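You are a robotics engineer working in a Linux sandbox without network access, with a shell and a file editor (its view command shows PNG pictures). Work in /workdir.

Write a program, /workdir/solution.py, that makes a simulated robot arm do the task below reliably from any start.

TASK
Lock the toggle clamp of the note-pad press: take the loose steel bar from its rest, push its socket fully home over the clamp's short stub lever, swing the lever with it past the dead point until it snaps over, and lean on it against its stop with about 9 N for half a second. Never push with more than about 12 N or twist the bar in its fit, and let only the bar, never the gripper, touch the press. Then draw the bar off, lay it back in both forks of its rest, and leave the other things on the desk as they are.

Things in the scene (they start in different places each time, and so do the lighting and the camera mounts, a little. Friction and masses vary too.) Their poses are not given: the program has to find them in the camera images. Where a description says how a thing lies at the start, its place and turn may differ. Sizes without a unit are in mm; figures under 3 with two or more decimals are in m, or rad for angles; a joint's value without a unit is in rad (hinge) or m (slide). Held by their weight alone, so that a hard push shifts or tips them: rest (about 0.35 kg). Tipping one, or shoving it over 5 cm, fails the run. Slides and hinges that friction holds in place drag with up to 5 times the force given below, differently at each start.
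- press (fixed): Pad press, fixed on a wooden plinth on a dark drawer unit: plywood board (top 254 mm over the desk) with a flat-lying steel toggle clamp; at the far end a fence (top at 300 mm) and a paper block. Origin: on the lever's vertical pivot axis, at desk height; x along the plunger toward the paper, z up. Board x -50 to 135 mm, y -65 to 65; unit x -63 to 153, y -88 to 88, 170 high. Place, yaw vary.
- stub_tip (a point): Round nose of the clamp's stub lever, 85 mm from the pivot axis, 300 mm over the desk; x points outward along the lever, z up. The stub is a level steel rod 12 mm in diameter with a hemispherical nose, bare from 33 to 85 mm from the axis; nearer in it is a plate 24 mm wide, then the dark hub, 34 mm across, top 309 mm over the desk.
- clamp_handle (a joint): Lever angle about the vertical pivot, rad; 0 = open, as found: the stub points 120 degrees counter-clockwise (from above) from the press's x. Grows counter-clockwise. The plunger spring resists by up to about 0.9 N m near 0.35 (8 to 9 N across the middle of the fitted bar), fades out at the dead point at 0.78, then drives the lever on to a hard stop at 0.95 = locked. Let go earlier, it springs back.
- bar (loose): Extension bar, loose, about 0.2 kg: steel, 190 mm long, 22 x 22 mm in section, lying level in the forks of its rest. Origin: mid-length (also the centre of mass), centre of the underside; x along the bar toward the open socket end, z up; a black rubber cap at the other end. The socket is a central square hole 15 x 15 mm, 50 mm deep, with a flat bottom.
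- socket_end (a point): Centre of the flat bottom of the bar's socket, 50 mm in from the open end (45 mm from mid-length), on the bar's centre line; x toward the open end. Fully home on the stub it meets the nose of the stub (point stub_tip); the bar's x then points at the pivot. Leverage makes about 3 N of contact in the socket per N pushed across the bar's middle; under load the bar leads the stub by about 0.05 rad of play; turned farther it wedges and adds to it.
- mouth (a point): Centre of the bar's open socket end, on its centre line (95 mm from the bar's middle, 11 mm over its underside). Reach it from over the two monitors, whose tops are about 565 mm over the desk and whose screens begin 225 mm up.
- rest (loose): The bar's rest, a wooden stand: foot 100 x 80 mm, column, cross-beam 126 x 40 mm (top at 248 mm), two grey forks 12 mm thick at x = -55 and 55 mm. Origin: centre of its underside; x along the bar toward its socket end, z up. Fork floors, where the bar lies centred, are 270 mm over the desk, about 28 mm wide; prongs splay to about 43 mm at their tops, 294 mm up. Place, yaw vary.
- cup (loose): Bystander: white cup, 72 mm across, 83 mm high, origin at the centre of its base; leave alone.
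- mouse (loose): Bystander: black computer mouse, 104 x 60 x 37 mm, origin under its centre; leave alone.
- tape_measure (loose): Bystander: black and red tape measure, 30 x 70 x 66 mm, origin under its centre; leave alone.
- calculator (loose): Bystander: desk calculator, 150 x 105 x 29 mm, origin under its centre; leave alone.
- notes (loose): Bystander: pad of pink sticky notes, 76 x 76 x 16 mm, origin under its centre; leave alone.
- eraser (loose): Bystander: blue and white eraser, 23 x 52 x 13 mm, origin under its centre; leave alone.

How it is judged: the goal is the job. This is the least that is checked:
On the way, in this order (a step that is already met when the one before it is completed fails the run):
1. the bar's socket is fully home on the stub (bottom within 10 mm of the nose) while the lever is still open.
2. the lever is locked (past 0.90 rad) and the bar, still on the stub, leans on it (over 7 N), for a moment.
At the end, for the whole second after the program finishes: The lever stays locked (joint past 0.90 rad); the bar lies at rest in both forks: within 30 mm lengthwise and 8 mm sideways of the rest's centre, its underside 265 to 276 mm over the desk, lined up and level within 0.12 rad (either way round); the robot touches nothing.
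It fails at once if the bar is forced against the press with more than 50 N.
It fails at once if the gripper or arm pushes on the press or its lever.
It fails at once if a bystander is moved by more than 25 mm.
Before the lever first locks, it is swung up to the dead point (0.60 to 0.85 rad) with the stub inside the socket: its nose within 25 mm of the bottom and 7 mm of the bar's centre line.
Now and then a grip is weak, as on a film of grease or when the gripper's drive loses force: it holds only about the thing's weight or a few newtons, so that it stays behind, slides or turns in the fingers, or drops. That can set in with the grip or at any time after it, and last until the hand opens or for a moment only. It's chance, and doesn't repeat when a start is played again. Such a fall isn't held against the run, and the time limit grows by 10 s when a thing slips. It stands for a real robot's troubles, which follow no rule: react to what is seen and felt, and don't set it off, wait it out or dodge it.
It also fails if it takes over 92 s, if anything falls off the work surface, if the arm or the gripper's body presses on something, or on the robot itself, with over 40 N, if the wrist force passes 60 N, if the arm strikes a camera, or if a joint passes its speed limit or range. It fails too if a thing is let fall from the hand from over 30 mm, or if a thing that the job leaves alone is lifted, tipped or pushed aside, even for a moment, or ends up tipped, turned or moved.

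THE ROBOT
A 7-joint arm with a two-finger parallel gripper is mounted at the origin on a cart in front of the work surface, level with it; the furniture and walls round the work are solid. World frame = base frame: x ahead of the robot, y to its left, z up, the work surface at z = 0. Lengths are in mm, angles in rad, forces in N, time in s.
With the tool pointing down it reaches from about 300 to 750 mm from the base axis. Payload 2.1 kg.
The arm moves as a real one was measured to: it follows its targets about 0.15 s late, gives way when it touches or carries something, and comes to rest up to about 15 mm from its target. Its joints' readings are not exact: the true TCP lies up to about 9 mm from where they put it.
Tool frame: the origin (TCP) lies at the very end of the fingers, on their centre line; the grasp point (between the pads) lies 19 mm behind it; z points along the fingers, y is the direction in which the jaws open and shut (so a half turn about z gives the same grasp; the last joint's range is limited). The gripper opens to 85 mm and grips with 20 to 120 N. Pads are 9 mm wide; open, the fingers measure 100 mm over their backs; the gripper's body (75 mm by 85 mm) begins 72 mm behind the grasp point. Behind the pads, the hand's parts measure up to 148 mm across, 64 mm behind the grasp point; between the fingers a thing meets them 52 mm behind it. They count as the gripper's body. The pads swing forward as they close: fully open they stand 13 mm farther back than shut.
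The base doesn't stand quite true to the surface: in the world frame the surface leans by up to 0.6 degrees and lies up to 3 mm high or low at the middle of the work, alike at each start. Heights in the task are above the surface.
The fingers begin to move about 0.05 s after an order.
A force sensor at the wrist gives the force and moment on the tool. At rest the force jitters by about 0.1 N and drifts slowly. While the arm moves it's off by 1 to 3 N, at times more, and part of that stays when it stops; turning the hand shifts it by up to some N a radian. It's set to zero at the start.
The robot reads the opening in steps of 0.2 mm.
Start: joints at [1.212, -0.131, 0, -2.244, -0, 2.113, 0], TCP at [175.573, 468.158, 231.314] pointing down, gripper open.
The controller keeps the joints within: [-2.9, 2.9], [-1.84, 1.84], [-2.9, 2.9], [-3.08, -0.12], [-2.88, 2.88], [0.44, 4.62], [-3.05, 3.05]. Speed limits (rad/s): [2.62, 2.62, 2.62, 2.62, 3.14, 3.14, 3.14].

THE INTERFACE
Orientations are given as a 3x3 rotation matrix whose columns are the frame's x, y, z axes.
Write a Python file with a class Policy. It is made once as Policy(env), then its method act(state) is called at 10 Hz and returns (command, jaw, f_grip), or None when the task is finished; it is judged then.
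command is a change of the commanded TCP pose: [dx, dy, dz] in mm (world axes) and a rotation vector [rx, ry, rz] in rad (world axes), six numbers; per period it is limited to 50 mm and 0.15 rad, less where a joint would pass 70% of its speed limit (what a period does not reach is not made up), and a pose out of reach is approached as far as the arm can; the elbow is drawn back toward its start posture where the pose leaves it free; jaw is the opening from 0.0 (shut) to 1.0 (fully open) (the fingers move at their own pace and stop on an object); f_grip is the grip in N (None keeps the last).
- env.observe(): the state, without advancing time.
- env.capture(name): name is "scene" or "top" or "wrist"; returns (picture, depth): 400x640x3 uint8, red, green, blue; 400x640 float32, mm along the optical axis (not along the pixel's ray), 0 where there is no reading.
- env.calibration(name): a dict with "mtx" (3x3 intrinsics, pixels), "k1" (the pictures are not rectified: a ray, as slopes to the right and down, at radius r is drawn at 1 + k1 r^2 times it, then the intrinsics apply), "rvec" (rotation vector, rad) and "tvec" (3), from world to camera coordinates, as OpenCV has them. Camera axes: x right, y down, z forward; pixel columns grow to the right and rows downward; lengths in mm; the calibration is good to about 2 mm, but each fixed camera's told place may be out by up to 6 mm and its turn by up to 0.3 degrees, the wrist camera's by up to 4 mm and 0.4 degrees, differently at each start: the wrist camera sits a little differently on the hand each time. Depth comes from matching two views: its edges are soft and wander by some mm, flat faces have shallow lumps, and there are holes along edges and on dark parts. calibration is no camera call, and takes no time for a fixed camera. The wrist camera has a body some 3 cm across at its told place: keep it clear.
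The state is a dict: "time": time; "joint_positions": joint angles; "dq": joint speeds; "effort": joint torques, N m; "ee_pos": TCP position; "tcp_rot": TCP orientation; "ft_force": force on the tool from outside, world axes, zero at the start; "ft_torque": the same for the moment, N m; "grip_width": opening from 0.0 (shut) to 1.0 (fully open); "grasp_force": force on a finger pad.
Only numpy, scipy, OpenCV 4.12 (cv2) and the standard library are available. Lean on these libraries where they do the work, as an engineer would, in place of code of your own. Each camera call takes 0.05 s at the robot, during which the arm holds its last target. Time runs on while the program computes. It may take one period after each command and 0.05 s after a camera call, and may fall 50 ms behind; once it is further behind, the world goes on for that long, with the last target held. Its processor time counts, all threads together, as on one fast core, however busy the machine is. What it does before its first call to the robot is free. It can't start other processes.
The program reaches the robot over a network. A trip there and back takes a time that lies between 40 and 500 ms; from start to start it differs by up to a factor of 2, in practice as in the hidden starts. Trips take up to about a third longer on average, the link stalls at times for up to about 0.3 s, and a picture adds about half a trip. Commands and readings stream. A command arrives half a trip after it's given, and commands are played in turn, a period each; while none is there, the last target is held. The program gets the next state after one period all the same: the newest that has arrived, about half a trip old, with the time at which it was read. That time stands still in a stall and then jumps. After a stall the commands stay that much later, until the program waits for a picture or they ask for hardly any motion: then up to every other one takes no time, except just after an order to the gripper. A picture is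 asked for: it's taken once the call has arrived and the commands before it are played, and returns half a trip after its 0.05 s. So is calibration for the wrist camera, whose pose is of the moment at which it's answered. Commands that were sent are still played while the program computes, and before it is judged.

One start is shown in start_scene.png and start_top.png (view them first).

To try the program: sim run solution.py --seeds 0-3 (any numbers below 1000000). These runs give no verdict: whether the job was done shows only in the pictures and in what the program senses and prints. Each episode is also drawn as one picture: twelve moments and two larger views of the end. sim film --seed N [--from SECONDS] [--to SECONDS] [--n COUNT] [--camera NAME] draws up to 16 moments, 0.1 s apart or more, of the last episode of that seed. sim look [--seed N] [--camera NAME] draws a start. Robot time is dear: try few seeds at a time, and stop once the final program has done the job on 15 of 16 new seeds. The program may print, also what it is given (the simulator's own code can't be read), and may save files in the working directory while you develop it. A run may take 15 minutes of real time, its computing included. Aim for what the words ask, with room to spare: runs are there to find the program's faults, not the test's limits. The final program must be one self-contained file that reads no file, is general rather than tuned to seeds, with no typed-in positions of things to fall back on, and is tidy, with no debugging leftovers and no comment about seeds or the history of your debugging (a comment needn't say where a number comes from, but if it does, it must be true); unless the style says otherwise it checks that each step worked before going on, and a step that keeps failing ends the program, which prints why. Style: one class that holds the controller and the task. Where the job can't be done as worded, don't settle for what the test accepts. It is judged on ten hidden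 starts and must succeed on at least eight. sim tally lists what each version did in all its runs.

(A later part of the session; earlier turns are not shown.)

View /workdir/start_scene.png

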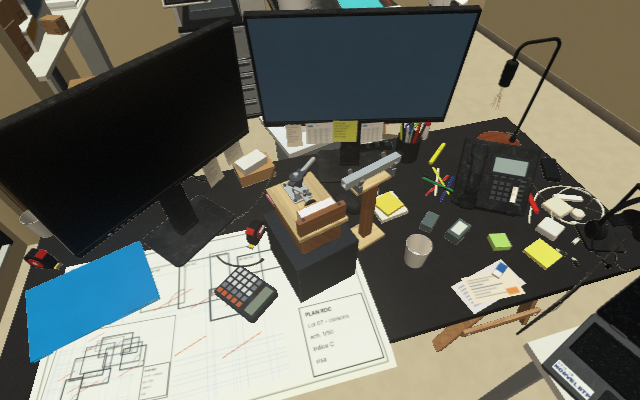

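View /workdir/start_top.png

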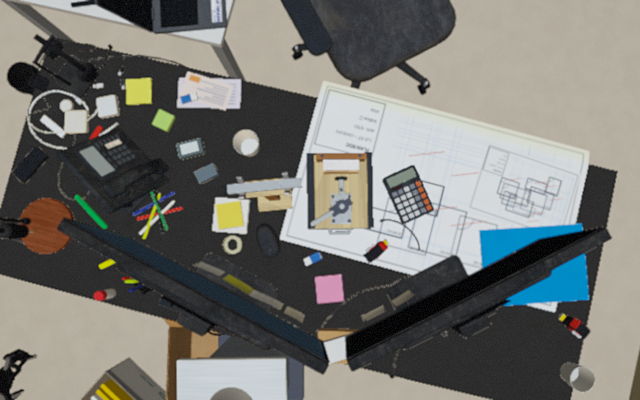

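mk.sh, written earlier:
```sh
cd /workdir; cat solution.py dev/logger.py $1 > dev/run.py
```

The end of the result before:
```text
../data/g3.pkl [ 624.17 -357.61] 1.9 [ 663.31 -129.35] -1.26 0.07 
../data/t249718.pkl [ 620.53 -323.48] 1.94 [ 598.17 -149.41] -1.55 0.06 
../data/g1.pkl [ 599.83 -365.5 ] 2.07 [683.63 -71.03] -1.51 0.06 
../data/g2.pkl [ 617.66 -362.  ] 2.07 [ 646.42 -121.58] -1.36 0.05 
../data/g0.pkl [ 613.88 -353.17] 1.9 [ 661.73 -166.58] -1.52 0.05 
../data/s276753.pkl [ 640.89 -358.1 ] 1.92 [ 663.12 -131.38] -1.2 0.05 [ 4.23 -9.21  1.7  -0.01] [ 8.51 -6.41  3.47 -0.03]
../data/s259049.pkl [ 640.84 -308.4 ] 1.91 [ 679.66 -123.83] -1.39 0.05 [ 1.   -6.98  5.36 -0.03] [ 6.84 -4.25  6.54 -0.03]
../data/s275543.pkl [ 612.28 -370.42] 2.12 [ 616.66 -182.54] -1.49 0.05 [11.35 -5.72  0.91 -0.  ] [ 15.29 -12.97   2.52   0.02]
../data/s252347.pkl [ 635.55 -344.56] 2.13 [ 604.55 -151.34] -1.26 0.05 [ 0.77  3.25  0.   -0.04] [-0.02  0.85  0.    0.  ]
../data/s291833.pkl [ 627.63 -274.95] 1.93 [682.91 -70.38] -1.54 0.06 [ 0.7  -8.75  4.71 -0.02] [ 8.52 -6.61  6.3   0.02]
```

```bash
cd /workdir; sh dev/mk.sh; sim run dev/run.py --seeds 13-14 | grep -v run$;  sim run dev/run.py --seeds 17 | grep -v run$; python3 dev/sumr.py 3
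```

```text
seed 13: ran (51.18 s, 0.05 s of it while the program computed)
  peaks (forces smoothed over 0.04 s; joint_speed as a share of its limit): {'wrist_N': 8.53, 'joint_speed': 0.36}
  printed:
    log 249718
    prongs [[229.0, -38.0], [212.0, -85.0], [126.0, -0.0], [109.0, -47.0]] slant 0.17 back 8.6
    49.8 bar seen, off by [ 0.171 -1.461  0.108 -0.     0.002  0.   ]
    Clamp locked and bar laid back at 49.8 s
seed 14: ran (48.69 s, 0.14 s of it while the program computed)
  peaks (forces smoothed over 0.04 s; joint_speed as a share of its limit): {'wrist_N': 10.54, 'joint_speed': 0.32}
  printed:
    log 252347
    prongs [[240.0, -65.0], [229.0, -113.0], [133.0, -39.0], [122.0, -88.0]] slant 0.00 back 0.0
    47.3 bar seen, off by [-0.567 -1.243 -0.126 -0.     0.005  0.002]
    Clamp locked and bar laid back at 47.3 s
seed 13 drawn, picture: /workdir/pics/film_22_13.png
seed 14 drawn, picture: /workdir/pics/film_22_14.png
seed 17: ran (49.49 s, 0.07 s of it while the program computed)
  peaks (forces smoothed over 0.04 s; joint_speed as a share of its limit): {'wrist_N': 10.94, 'joint_speed': 0.32}
  printed:
    log 256195
    prongs [[272.0, -26.0], [265.0, -75.0], [163.0, -11.0], [156.0, -60.0]] slant 0.09 back 0.0
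    48.1 bar seen, off by [-0.613 -1.555  0.152  0.     0.006 -0.003]
    Clamp locked and bar laid back at 48.1 s
seed 17 drawn, picture: /workdir/pics/film_23_17.png
252347 T47 piv [ 643. -357.] 2.12 rest [ 613. -162.  286.] -1.26 clr [ 8. 47. 73.] | on: side 0.5 gap -1.2 | sw 9.7s pk 7.7 lean 8.3 |F| 8.5 ang 0.99 gap 5.2 Mz 0.32/-0.25 | off 2.5
249718 T50 piv [ 616. -334.] 1.94 rest [ 595. -160.  286.] -1.56 clr [ 7. 36. 52.] | on: side 2.1 gap -0.3 | sw 9.5s pk 7.8 lean 8.6 |F| 9.1 ang 1.02 gap 4.4 Mz 0.32/-0.26 | off 1.3
256195 T48 piv [ 639. -369.] 1.96 rest [ 597. -154.  287.] -1.32 clr [ 8. 52. 83.] | on: side 0.9 gap -0.8 | sw 10.2s pk 7.5 lean 8.6 |F| 9.1 ang 1.04 gap 6.1 Mz 0.29/-0.27 | off 1.8
```

```bash
cd /workdir; python3 dev/show.py 249718 13 33 2 | sed 's/w 17.. gf.*//' | cut -c1-160; sim film --seed 13 --from 13 --to 30 --n 16 --camera wrist
```

```text
 13.0 settle     a -0.248 g  44.6 m [0.25 0.17 5.68] r [-0.14  0.34 -0.57] F [-0.49 -0.44  0.36] M [ 0.20 -0.32 -0.19] u [ 0.04 -0.17  0.27] w 41.9 gf 0
 13.2 halt       a -0.249 g  44.8 m [0.20 0.25 3.75] r [-0.01  0.35 -0.23] F [-0.17 -0.39  0.11] M [ 0.18 -0.23 -0.19] u [0.00 0.00 0.00] w 41.9 gf 0
 13.4 wait       a -0.250 g  44.8 m [0.17 0.54 3.85] r [ 0.12  0.35 -0.03] F [-0.18 -0.30  0.13] M [ 0.14 -0.23 -0.18] u [0.00 0.00 0.00] w 41.9 gf 0
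 13.6 wait       a -0.250 g  44.8 m [0.17 0.58 3.88] r [ 0.14  0.37 -0.01] F [-0.17 -0.32  0.13] M [ 0.16 -0.22 -0.19] u [0.00 0.00 0.00] w 28.6 gf 0
 13.8 wait       a -0.252 g  44.6 m [0.30 0.90 4.44] r [ 0.31  0.35 -0.02] F [-0.40 -0.61  2.19] M [ 0.05 -0.33 -0.19] u [0.00 0.00 0.00] w 16.8 gf 101
 14.0 wait       a -0.252 g  44.6 m [0.32 0.90 4.47] r [ 0.32  0.36 -0.02] F [-0.57 -0.81  1.29] M [ 0.15 -0.36 -0.18] u [0.00 0.00 0.00] w 16.8 gf 101
 14.4 move       a -0.252 g  45.1 m [0.22 0.95 0.03] r [ 0.34  0.20 -0.03] F [-0.45 -0.56  1.03] M [ 0.09 -0.34 -0.17] u [-0.81 -0.09  0.36] w 16.8 gf 101
 14.6 move       a -0.253 g  45.1 m [0.16 0.96 0.05] r [ 0.35  0.21 -0.02] F [-0.05 -0.62  0.90] M [ 0.09 -0.37 -0.18] u [-1.45 -0.16  0.66] w 16.8 gf 101
 14.8 move       a -0.256 g  46.5 m [-1.29  1.34  0.01] r [0.35 0.27 0.21] F [ 0.41 -0.39  0.62] M [ 0.11 -0.24 -0.19] u [-1.51 -0.24  0.79] w 16.8 gf 101
 15.0 move       a -0.262 g  49.5 m [-4.39  2.18  0.04] r [0.39 0.38 0.73] F [-0.14 -0.37 -0.22] M [ 0.11 -0.36 -0.18] u [-0.88 -0.33  0.67] w 16.8 gf 101
 15.2 move       a -0.266 g  51.6 m [-6.52  2.79  0.13] r [0.43 0.45 1.08] F [-0.41 -1.01 -0.54] M [ 0.19 -0.45 -0.21] u [-0.03 -0.20  1.07] w 16.8 gf 101
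 15.4 move       a -0.269 g  52.7 m [-7.69  3.10  0.19] r [0.45 0.49 1.27] F [-0.61 -0.78 -1.98] M [ 0.14 -0.43 -0.21] u [-0.46 -0.90  3.58] w 16.8 gf 101
 15.6 move       a -0.270 g  53.0 m [-8.19  3.36  1.93] r [0.72 0.42 1.36] F [-0.26 -0.65 -2.99] M [ 0.25 -0.24 -0.20] u [-0.12 -0.53  1.64] w 16.8 gf 101
 15.8 move       a -0.275 g  52.9 m [-8.79  4.17 12.06] r [ 2.27 -0.19  1.48] F [-0.82 -0.48 -1.95] M [ 0.18 -0.42 -0.19] u [ 0.01 -0.15  1.13] w 16.8 gf 100
 16.1 move       a -0.275 g  52.9 m [-8.73  4.12 12.30] r [ 2.30 -0.21  1.47] F [-0.54 -0.52 -2.51] M [ 0.19 -0.34 -0.19] u [ 0.02 -0.57  4.41] w 16.8 gf 100
 16.3 move       a -0.275 g  52.9 m [-8.81  4.13 13.41] r [ 2.43 -0.26  1.35] F [-0.27 -0.35 -3.24] M [ 0.19 -0.25 -0.18] u [ 0.04 -0.81  5.99] w 16.8 gf 100
 16.5 move       a -0.265 g  54.2 m [-9.90  2.22 22.79] r [ 2.36 -0.18  0.88] F [-0.72 -0.46 -2.95] M [ 0.18 -0.37 -0.20] u [ 0.20 -0.55  4.82] w 16.8 gf 101
 16.7 move       a -0.257 g  56.6 m [-11.32   0.52  36.54] r [1.88 0.10 0.37] F [-0.86 -0.08 -1.74] M [ 0.06 -0.45 -0.19] u [ 0.35 -0.09  1.12] w 16.8 gf 101
 16.9 move       a -0.246 g  59.0 m [37.93 12.51 28.14] r [  1.02   0.44 -10.89] F [-0.32 -0.01 -2.18] M [ 0.02 -0.28 -0.17] u [ 0.29 -2.51 -0.00] w 16.8 gf 101
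 17.2 move       a -0.243 g  59.1 m [37.65 11.90 27.93] r [  0.83   0.53 -11.26] F [-0.59 -0.06 -2.32] M [ 0.06 -0.37 -0.19] u [ 0.93 -9.21 -0.05] w 16.8 gf 101
 17.4 move       a -0.215 g  58.1 m [38.31  9.60 26.57] r [ -0.15   0.81 -10.78] F [-0.72  0.50 -3.10] M [-0.04 -0.36 -0.17] u [ 0.45 -9.51 -0.11] w 16.8 gf 101
 17.6 move       a -0.132 g  54.3 m [42.73  5.63 27.27] r [-0.97  1.30 -6.25] F [-0.21  0.29 -2.86] M [ 0.01 -0.28 -0.15] u [-0.72 -3.73 -0.60] w 16.8 gf 101
 17.8 move       a -0.041 g  56.2 m [41.10  1.08 28.08] r [-0.81  1.55 -2.66] F [ 0.50 -0.67 -2.68] M [ 0.23 -0.09 -0.18] u [-0.79 -0.48 -3.48] w 16.8 gf 101
 18.0 move       a 0.011 g  59.5 m [37.54 -2.96 25.09] r [-1.11  2.66 -2.04] F [-0.85  0.42 -1.72] M [ 0.01 -0.53 -0.15] u [-0.25  0.45 -1.24] w 16.8 gf 101
 18.2 settle     a 0.066 g  58.6 m [36.59 -6.23  8.41] r [-0.57 10.51 -6.54] F [ 0.71 -1.38 -3.04] M [ 0.33 -0.08 -0.23] u [-0.64  2.93  1.12] w 16.8 gf 101
 18.4 settle     a 0.040 g  56.8 m [37.80 -7.32 -0.39] r [ 0.19 15.26 -3.89] F [-0.31  0.10 -3.07] M [ 0.02 -0.47 -0.15] u [-0.44  1.16  1.22] w 16.8 gf 101
 18.6 halt       a 0.003 g  59.5 m [34.98 -0.14  1.84] r [ 0.33 17.20  0.16] F [ 0.47  0.13 -2.89] M [ 0.01 -0.23 -0.17] u [0.00 0.00 0.00] w 16.8 gf 101
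 18.8 halt       a -0.006 g  60.3 m [34.41  1.97  4.24] r [ 0.23 17.51  1.46] F [ 0.54 -0.07 -2.51] M [ 0.06 -0.26 -0.17] u [0.00 0.00 0.00] w 16.8 gf 101
 19.1 settle     a -0.006 g  60.6 m [34.01  2.07  3.97] r [ 0.15 17.61  1.54] F [ 0.47 -0.04 -2.73] M [ 0.05 -0.25 -0.17] u [ 0.42 -0.36 -0.58] w 16.8 gf 101
 19.3 settle     a -0.006 g  60.7 m [33.96  2.11  3.84] r [ 0.13 17.62  1.57] F [ 0.50 -0.09 -2.60] M [ 0.06 -0.26 -0.17] u [ 0.36 -0.45 -0.51] w 16.8 gf 101
 19.5 settle     a -0.005 g  60.3 m [34.24  1.83  3.38] r [ 0.10 17.67  1.39] F [ 0.39  0.08 -2.62] M [ 0.01 -0.28 -0.17] u [ 0.22 -0.25 -0.34] w 16.8 gf 101
 19.7 settle     a -0.003 g  59.8 m [34.81  1.26  3.23] r [ 0.11 17.69  1.02] F [ 0.28  0.07 -2.68] M [ 0.01 -0.33 -0.15] u [ 0.08 -0.18 -0.40] w 16.8 gf 101
 19.9 settle     a -0.003 g  59.7 m [34.90  1.16  3.23] r [ 0.11 17.69  0.96] F [ 0.39  0.01 -2.53] M [ 0.04 -0.29 -0.15] u [ 0.13 -0.20 -0.37] w 16.8 gf 101
 20.1 settle     a -0.004 g  59.9 m [34.62  1.43  3.23] r [ 0.11 17.70  1.13] F [ 0.27  0.02 -2.63] M [ 0.03 -0.32 -0.15] u [ 0.20 -0.27 -0.40] w 16.8 gf 101
 20.3 settle     a -0.002 g  60.2 m [34.28  1.16  2.55] r [ 0.04 17.81  0.99] F [ 0.31  0.02 -2.64] M [ 0.03 -0.31 -0.17] u [ 0.35 -0.06 -0.02] w 16.8 gf 101
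 20.5 settle     a -0.000 g  60.4 m [34.01  0.40  1.76] r [-0.12 17.93  0.44] F [ 0.49  0.31 -2.56] M [-0.06 -0.26 -0.14] u [0.43 0.01 0.05] w 16.8 gf 101
 20.7 settle     a -0.001 g  60.5 m [33.84  0.16  1.71] r [-0.21 17.94  0.13] F [ 0.72  0.11 -2.59] M [ 0.00 -0.20 -0.15] u [ 0.43 -0.01  0.05] w 16.8 gf 101
 20.9 settle     a 0.000 g  60.5 m [33.92 -0.08  1.71] r [-0.30 17.88 -0.05] F [ 0.63  0.26 -2.64] M [-0.04 -0.22 -0.14] u [0.33 0.09 0.06] w 16.8 gf 101
 21.1 halt       a 0.003 g  60.0 m [34.36 -0.50  1.69] r [-0.48 17.71 -0.23] F [ 0.51 -0.02 -2.53] M [ 0.05 -0.26 -0.16] u [0.00 0.00 0.00] w 16.8 gf 101
 21.3 push_on    a 0.003 g  59.9 m [34.52 -0.51  1.76] r [-0.54 17.59 -0.20] F [-0.05  0.08  0.04] M [-0.02 -0.01  0.00] u [ 1.19  0.23 -0.15] w 16.8 gf 101
 21.5 push_on    a 0.000 g  58.6 m [35.87 -0.07  2.17] r [-0.36 17.23 -0.02] F [0.10 0.15 0.02] M [-0.05  0.04  0.00] u [ 1.17 -0.02 -0.28] w 16.8 gf 101
 21.7 push_on    a 0.000 g  56.4 m [38.21 -0.29  2.65] r [-0.06 16.83 -0.29] F [-0.17 -0.27  0.19] M [ 0.07 -0.05 -0.02] u [ 1.15  0.13 -0.39] w 16.8 gf 101
 21.9 push_on    a 0.004 g  54.7 m [39.89 -1.21  2.80] r [ 0.08 16.70 -0.94] F [-0.17  0.18  0.09] M [-0.07 -0.03  0.01] u [ 1.14  0.28 -0.44] w 16.8 gf 101
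 22.1 push_on    a 0.008 g  53.5 m [41.18 -2.17  2.85] r [ 0.15 16.62 -1.59] F [0.19 0.32 0.04] M [-0.11  0.08  0.01] u [ 1.14  0.44 -0.48] w 16.8 gf 101
 22.3 push_on    a 0.010 g  52.3 m [42.33 -2.79  2.35] r [ 0.17 16.57 -2.03] F [-0.18  0.23  0.43] M [-0.09 -0.05  0.03] u [ 1.18  0.50 -0.22] w 16.8 gf 101
 22.5 push_on    a 0.010 g  50.8 m [43.56 -2.97 -0.16] r [ 0.07 16.69 -2.23] F [-0.15 -0.07  0.26] M [-0.00 -0.04 -0.01] u [1.32 0.47 0.56] w 16.8 gf 101
 22.7 push_on    a 0.007 g  49.1 m [45.17 -2.57 -1.15] r [ 0.09 16.67 -2.09] F [-0.24  0.32 -0.39] M [-0.13  0.00  0.02] u [1.30 0.30 0.44] w 16.8 gf 101
 22.9 push_on    a -0.004 g  45.7 m [48.78 -0.47  0.68] r [ 0.42 16.24 -0.89] F [-0.24  0.27 -0.09] M [-0.09 -0.02  0.02] u [ 1.15 -0.58 -0.39] w 16.8 gf 101
 23.1 push_on    a -0.011 g  43.0 m [51.56  1.09  0.96] r [ 0.62 16.03  0.16] F [-0.72 -0.41 -0.48] M [-0.13 -0.07 -0.04] u [ 1.22 -0.52 -0.04] w 16.8 gf 101
 23.3 push_on    a -0.010 g  37.2 m [57.15  1.12 -1.13] r [ 0.64 15.88  0.36] F [ 0.01 -1.04 -0.23] M [-0.08  0.08 -0.09] u [ 1.35 -0.69  0.71] w 16.8 gf 101
 23.5 push_on    a -0.010 g  35.2 m [59.22  1.23 -1.45] r [ 0.62 15.79  0.49] F [-0.46 -1.62  0.24] M [ 0.00 -0.05 -0.14] u [ 1.28 -0.31  0.35] w 16.8 gf 101
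 23.7 push_on    a -0.008 g  34.0 m [60.42  1.17 -0.78] r [ 0.51 16.09  0.63] F [-0.33 -0.98 -0.10] M [-0.01 -0.01 -0.08] u [ 1.18 -0.16 -0.20] w 16.8 gf 101
 23.9 push_on    a -0.005 g  31.1 m [63.24  1.07 -0.81] r [ 0.25 16.69  0.78] F [-0.27 -1.34 -0.55] M [ 0.19  0.07 -0.11] u [ 1.17 -0.29 -0.29] w 16.8 gf 101
 24.1 push_on    a -0.004 g  28.2 m [66.04  1.06 -1.57] r [-0.06 17.23  0.83] F [-0.22 -0.78 -0.76] M [ 0.01  0.05 -0.06] u [ 1.06 -0.13 -0.95] w 16.8 gf 101
 24.3 push_on    a -0.005 g  25.9 m [68.30  0.99 -2.10] r [-0.20 17.29  0.75] F [ 0.07 -0.11 -0.27] M [-0.06  0.05 -0.01] u [ 1.06 -0.09 -1.02] w 16.8 gf 101
 24.5 push_on    a -0.001 g  25.6 m [68.70  0.75 -2.11] r [-0.67 16.84  0.77] F [-0.06  0.06 -0.16] M [0.00 0.04 0.01] u [ 1.08  0.12 -0.92] w 16.8 gf 101
 24.7 push_on    a 0.008 g  24.5 m [69.88 -0.28 -2.02] r [-1.42 16.08  0.34] F [-0.18 -0.00 -0.49] M [0.01 0.06 0.01] u [ 1.09  0.51 -0.93] w 16.8 gf 101
 24.9 push_on    a 0.003 g  21.6 m [72.76  0.77 -2.22] r [-1.54 14.82  1.12] F [-0.96  0.18 -0.05] M [-0.06 -0.13  0.03] u [ 1.11  0.02 -0.85] w 16.8 gf 101
 25.1 push_on    a -0.002 g  17.3 m [77.24  1.50 -2.95] r [-1.21 13.02  1.55] F [-0.51 -0.61  0.83] M [-0.11 -0.04 -0.08] u [ 1.14  0.07 -0.64] w 16.8 gf 101
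 25.3 push_on    a -0.003 g  14.9 m [79.76  1.53 -2.40] r [-0.38 11.06  1.49] F [-0.77 -0.61  0.49] M [-0.06 -0.08 -0.07] u [ 1.17  0.10 -0.42] w 16.8 gf 101
 25.5 push_on    a -0.003 g  12.9 m [81.87  1.54 -2.06] r [0.45 9.15 1.43] F [-0.21 -0.96  0.86] M [ 0.10  0.12 -0.07] u [ 1.20  0.05 -0.04] w 16.8 gf 101
 25.7 push_on    a -0.004 g  11.1 m [83.78  1.45 -1.10] r [0.97 7.73 1.31] F [-0.61 -0.14  1.07] M [-0.05  0.06 -0.01] u [1.26 0.04 0.64] w 16.8 gf 101
 25.9 push_on    a -0.005 g   9.8 m [85.14  1.23 -0.58] r [0.82 7.01 1.03] F [-1.08  0.12  0.81] M [-0.02  0.01 -0.00] u [ 1.20 -0.04 -0.00] w 16.8 gf 101
 26.1 push_on    a -0.002 g   9.0 m [85.87  0.36 -0.38] r [0.51 6.68 0.26] F [-1.05  0.19  0.52] M [ 0.06  0.06 -0.00] u [1.23 0.20 0.32] w 16.8 gf 101
 26.3 push_on    a 0.002 g   8.6 m [86.36 -0.46 -0.40] r [ 0.26  6.51 -0.41] F [-1.09  0.53  1.24] M [-0.01  0.06  0.01] u [1.25 0.29 0.59] w 16.8 gf 101
 26.5 push_on    a 0.005 g   7.9 m [87.01 -0.85 -0.00] r [ 0.15  6.31 -0.68] F [-1.35  0.57 -0.01] M [-0.08  0.05  0.02] u [1.23 0.38 0.27] w 16.8 gf 100
 26.7 push_on    a 0.006 g   5.9 m [89.06 -1.15  0.08] r [ 0.12  6.13 -0.97] F [-1.26 -0.40 -1.01] M [ 0.08  0.16 -0.01] u [ 1.15  0.35 -0.77] w 16.8 gf 100
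 26.9 push_on    a -0.006 g   2.2 m [92.80  0.16  0.09] r [ 0.27  5.90 -0.07] F [-1.41 -0.23 -1.04] M [-0.01  0.13 -0.01] u [ 1.20 -0.41 -0.07] w 16.8 gf 100
 27.1 push_on    a -0.017 g  -0.3 m [95.28  1.43 -0.18] r [0.31 5.86 0.89] F [-3.96 -1.91  0.95] M [-0.03  0.08 -0.11] u [ 0.59 -0.82 -0.22] w 16.8 gf 101
 27.5 swing      a -0.015 g  -0.0 m [94.88  1.29 -1.55] r [-0.13  7.33  0.81] F [-5.56 -0.60  1.33] M [-0.06  0.07 -0.05] u [-0.64 -2.00 -0.20] w 16.8 gf 101
 27.7 swing      a -0.015 g  -0.0 m [94.89  1.33 -1.57] r [-0.15  7.35  0.85] F [-5.66 -0.52  1.37] M [-0.05  0.04 -0.04] u [-0.66 -2.00 -0.19] w 16.8 gf 101
 27.9 swing      a -0.007 g  -0.0 m [94.89  1.92 -1.71] r [-0.21  7.33  1.78] F [-6.17 -0.70  2.55] M [-0.04  0.04 -0.16] u [-0.76 -2.00  0.09] w 16.8 gf 101
 28.1 swing      a 0.012 g  -0.1 m [94.92  1.98 -1.50] r [-0.43  7.15  2.55] F [-5.29 -0.87  1.82] M [ 0.15  0.22 -0.14] u [-0.58 -2.00 -0.07] w 16.8 gf 101
 28.3 swing      a 0.042 g   0.1 m [94.72  1.15 -1.09] r [-0.63  6.73  2.81] F [-2.16  1.91 -0.20] M [0.03 0.21 0.08] u [ 0.06 -2.00 -0.27] w 16.8 gf 101
 28.5 swing      a 0.074 g   0.1 m [94.69  2.70 -1.54] r [-0.59  6.63  2.86] F [-1.83  2.70 -0.19] M [-0.01  0.05  0.12] u [ 0.13 -2.00 -0.11] w 16.8 gf 100
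 28.7 swing      a 0.102 g   0.1 m [94.73  3.04 -1.60] r [-0.10  6.45  3.20] F [-0.99  2.78 -0.81] M [0.04 0.32 0.02] u [ 0.31 -2.00 -0.08] w 16.8 gf 100
 28.9 swing      a 0.130 g   0.1 m [94.74  3.32 -1.53] r [0.32 6.22 3.48] F [-1.20  3.54 -0.55] M [-0.08  0.21  0.00] u [ 0.27 -2.00  0.00] w 16.8 gf 100
 29.1 swing      a 0.155 g  -0.0 m [94.87  3.61 -1.51] r [0.49 6.11 3.79] F [-1.84  3.06 -0.10] M [ 0.07  0.18 -0.09] u [ 0.14 -2.00  0.03] w 16.8 gf 100
 29.3 swing      a 0.178 g  -0.1 m [94.93  3.94 -1.52] r [0.55 5.99 4.14] F [-2.11  3.22 -0.54] M [ 0.05  0.32 -0.16] u [ 0.09 -2.00  0.08] w 16.8 gf 101
 29.5 swing      a 0.201 g  -0.2 m [95.00  4.16 -1.43] r [0.57 5.85 4.36] F [-2.72  3.26 -0.04] M [ 0.08  0.26 -0.21] u [-0.04 -2.00  0.09] w 16.8 gf 101
 29.7 swing      a 0.224 g  -0.3 m [95.10  4.23 -1.40] r [0.60 5.74 4.44] F [-3.68  3.62  0.56] M [ 0.04  0.09 -0.24] u [-0.23 -2.00  0.13] w 16.8 gf 101
 29.9 swing      a 0.245 g  -0.3 m [95.14  4.35 -1.38] r [0.63 5.64 4.57] F [-4.02  3.51  0.56] M [ 0.15  0.12 -0.27] u [-0.30 -2.00  0.15] w 16.8 gf 101
 30.1 swing      a 0.266 g  -0.4 m [95.22  4.36 -1.33] r [0.65 5.55 4.58] F [-3.96  4.02 -0.09] M [ 0.13  0.21 -0.26] u [-0.28 -2.00  0.16] w 16.8 gf 101
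 30.3 swing      a 0.288 g  -0.4 m [95.20  4.37 -1.33] r [0.58 5.58 4.59] F [-3.66  4.84 -0.08] M [ 0.11  0.13 -0.22] u [-0.22 -2.00  0.15] w 16.8 gf 101
 30.5 swing      a 0.311 g  -0.4 m [95.25  4.30 -1.51] r [0.46 5.75 4.51] F [-2.89  5.28 -0.77] M [ 0.16  0.25 -0.21] u [-0.08 -2.00 -1.19] w 16.8 gf 101
 30.7 swing      a 0.336 g  -0.3 m [95.13  4.18 -1.67] r [0.29 5.85 4.39] F [-0.73  6.13 -0.11] M [ 0.15  0.31 -0.17] u [ 0.35 -2.00 -1.16] w 16.8 gf 101
 30.9 swing      a 0.369 g  -0.1 m [94.99  3.75 -1.09] r [-0.10  4.78  3.95] F [ 0.90  7.32 -0.60] M [ 0.19  0.32 -0.03] u [ 0.68 -2.00 -1.04] w 16.8 gf 100
 31.1 swing      a 0.396 g   0.0 m [94.88  3.81 -0.40] r [-0.09  2.45  4.02] F [0.66 7.51 0.28] M [ 0.14  0.27 -0.04] u [ 0.63 -2.00 -0.58] w 16.8 gf 101
 31.3 swing      a 0.426 g   0.2 m [94.76  3.81 -0.01] r [-0.03  0.47  4.01] F [0.29 7.62 0.58] M [ 0.18  0.19 -0.00] u [ 0.56 -2.00 -0.13] w 16.8 gf 101
 31.5 swing      a 0.458 g   0.2 m [94.72  3.80  0.11] r [ 0.16 -0.41  4.00] F [0.32 7.80 0.18] M [0.14 0.24 0.03] u [ 0.56 -2.00  0.09] w 16.8 gf 101
 31.7 swing      a 0.490 g   0.1 m [94.80  3.76 -0.24] r [ 0.36 -0.39  3.96] F [-1.39  7.61  1.47] M [0.09 0.19 0.03] u [ 0.22 -2.00  0.34] w 16.8 gf 101
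 31.9 swing      a 0.522 g  -0.0 m [94.93  3.66 -0.29] r [ 0.41 -0.41  3.86] F [-2.62  6.95  1.41] M [0.20 0.13 0.06] u [-0.02 -2.00  0.35] w 16.8 gf 101
 32.1 swing      a 0.554 g  -0.0 m [94.98  3.61 -0.30] r [ 0.29 -0.44  3.81] F [-3.04  7.04  1.06] M [0.11 0.14 0.08] u [-0.11 -2.00  0.29] w 16.8 gf 101
 32.3 swing      a 0.589 g  -0.1 m [95.03  3.49 -0.28] r [ 0.16 -0.47  3.68] F [-3.08  7.08  0.59] M [0.05 0.17 0.12] u [-0.12 -2.00  0.22] w 16.8 gf 101
 32.5 swing      a 0.624 g  -0.2 m [95.11  3.36 -0.26] r [ 0.09 -0.48  3.54] F [-3.16  6.51  0.89] M [0.14 0.11 0.14] u [-0.13 -2.00  0.25] w 16.8 gf 101
 32.7 swing      a 0.663 g  -0.2 m [95.12  3.18 -0.35] r [ 0.01 -0.44  3.34] F [-3.09  5.61  0.63] M [0.28 0.02 0.18] u [-0.12 -2.00  0.23] w 16.8 gf 101
 32.9 swing      a 0.702 g  -0.2 m [95.15  2.97 -0.32] r [-0.07 -0.39  3.12] F [-2.07  5.27  0.80] M [0.28 0.15 0.24] u [ 0.09 -2.00  0.23] w 16.8 gf 101
picture: /workdir/pics/part_1_13.png
```

View /workdir/pics/part_1_13.png

```bash
cd /workdir; sim film --seed 13 --from 24.5 --to 29.5 --n 12 --camera scene; cd dev; python3 sv.py 249718 7 8 -2 -1
```

View /workdir/pics/a.png

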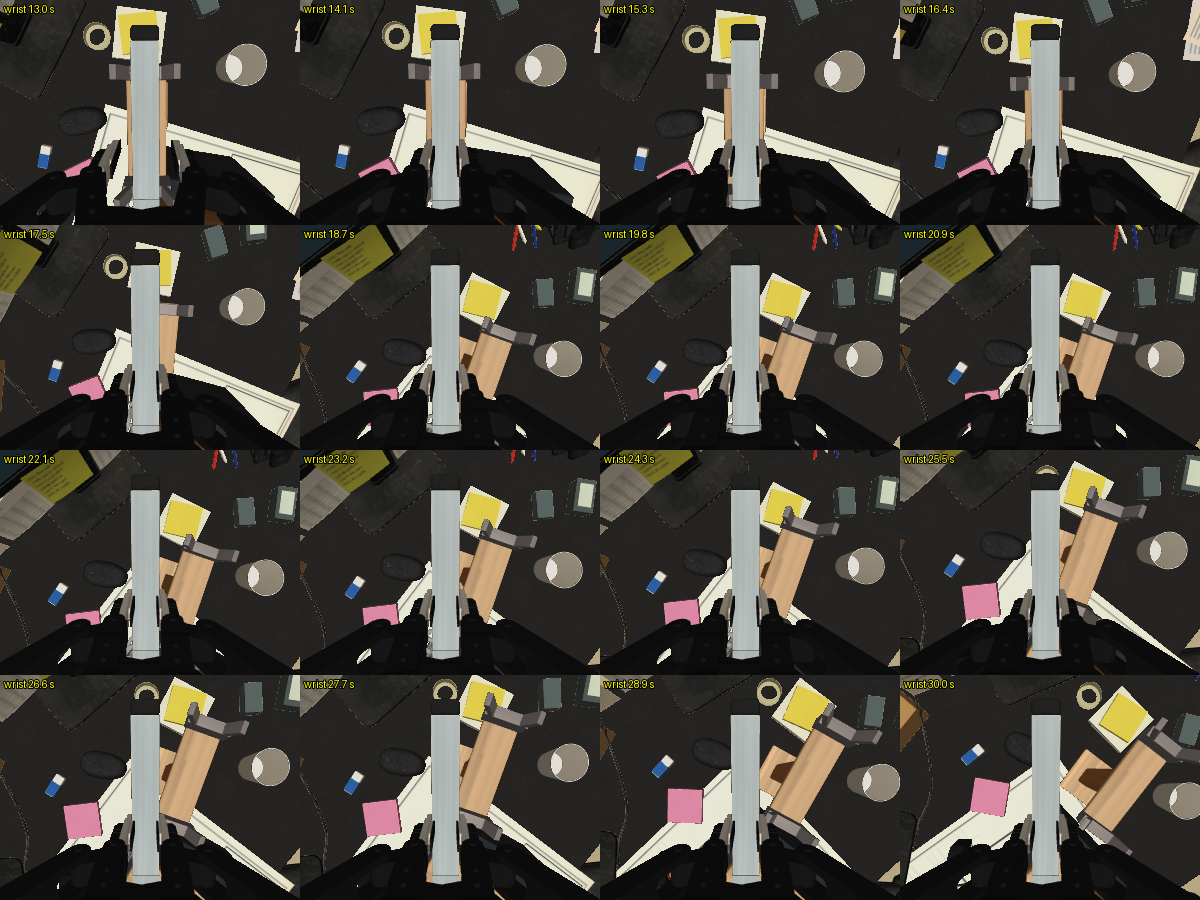

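```text
picture: /workdir/pics/part_2_13.png
[(0, 'wrist', 0.1, ''), (1, 'wrist', 0.3, ''), (2, 'top', 0.4, ''), (3, 'wrist', 7.4, ''), (4, 'wrist', 7.5, ''), (5, 'wrist', 9.1, ''), (6, 'wrist', 9.2, ''), (7, 'wrist', 11.1, ''), (8, 'wrist', 11.4, ''), (9, 'wrist', 14.3, ''), (10, 'wrist', 15.9, ''), (11, 'wrist', 17.0, ''), (12, 'wrist', 19.0, ''), (13, 'wrist', 27.4, ''), (14, 'wrist', 38.9, ''), (15, 'wrist', 39.9, ''), (16, 'wrist', 41.7, ''), (17, 'wrist', 44.7, ''), (18, 'wrist', 49.8, '')]
```

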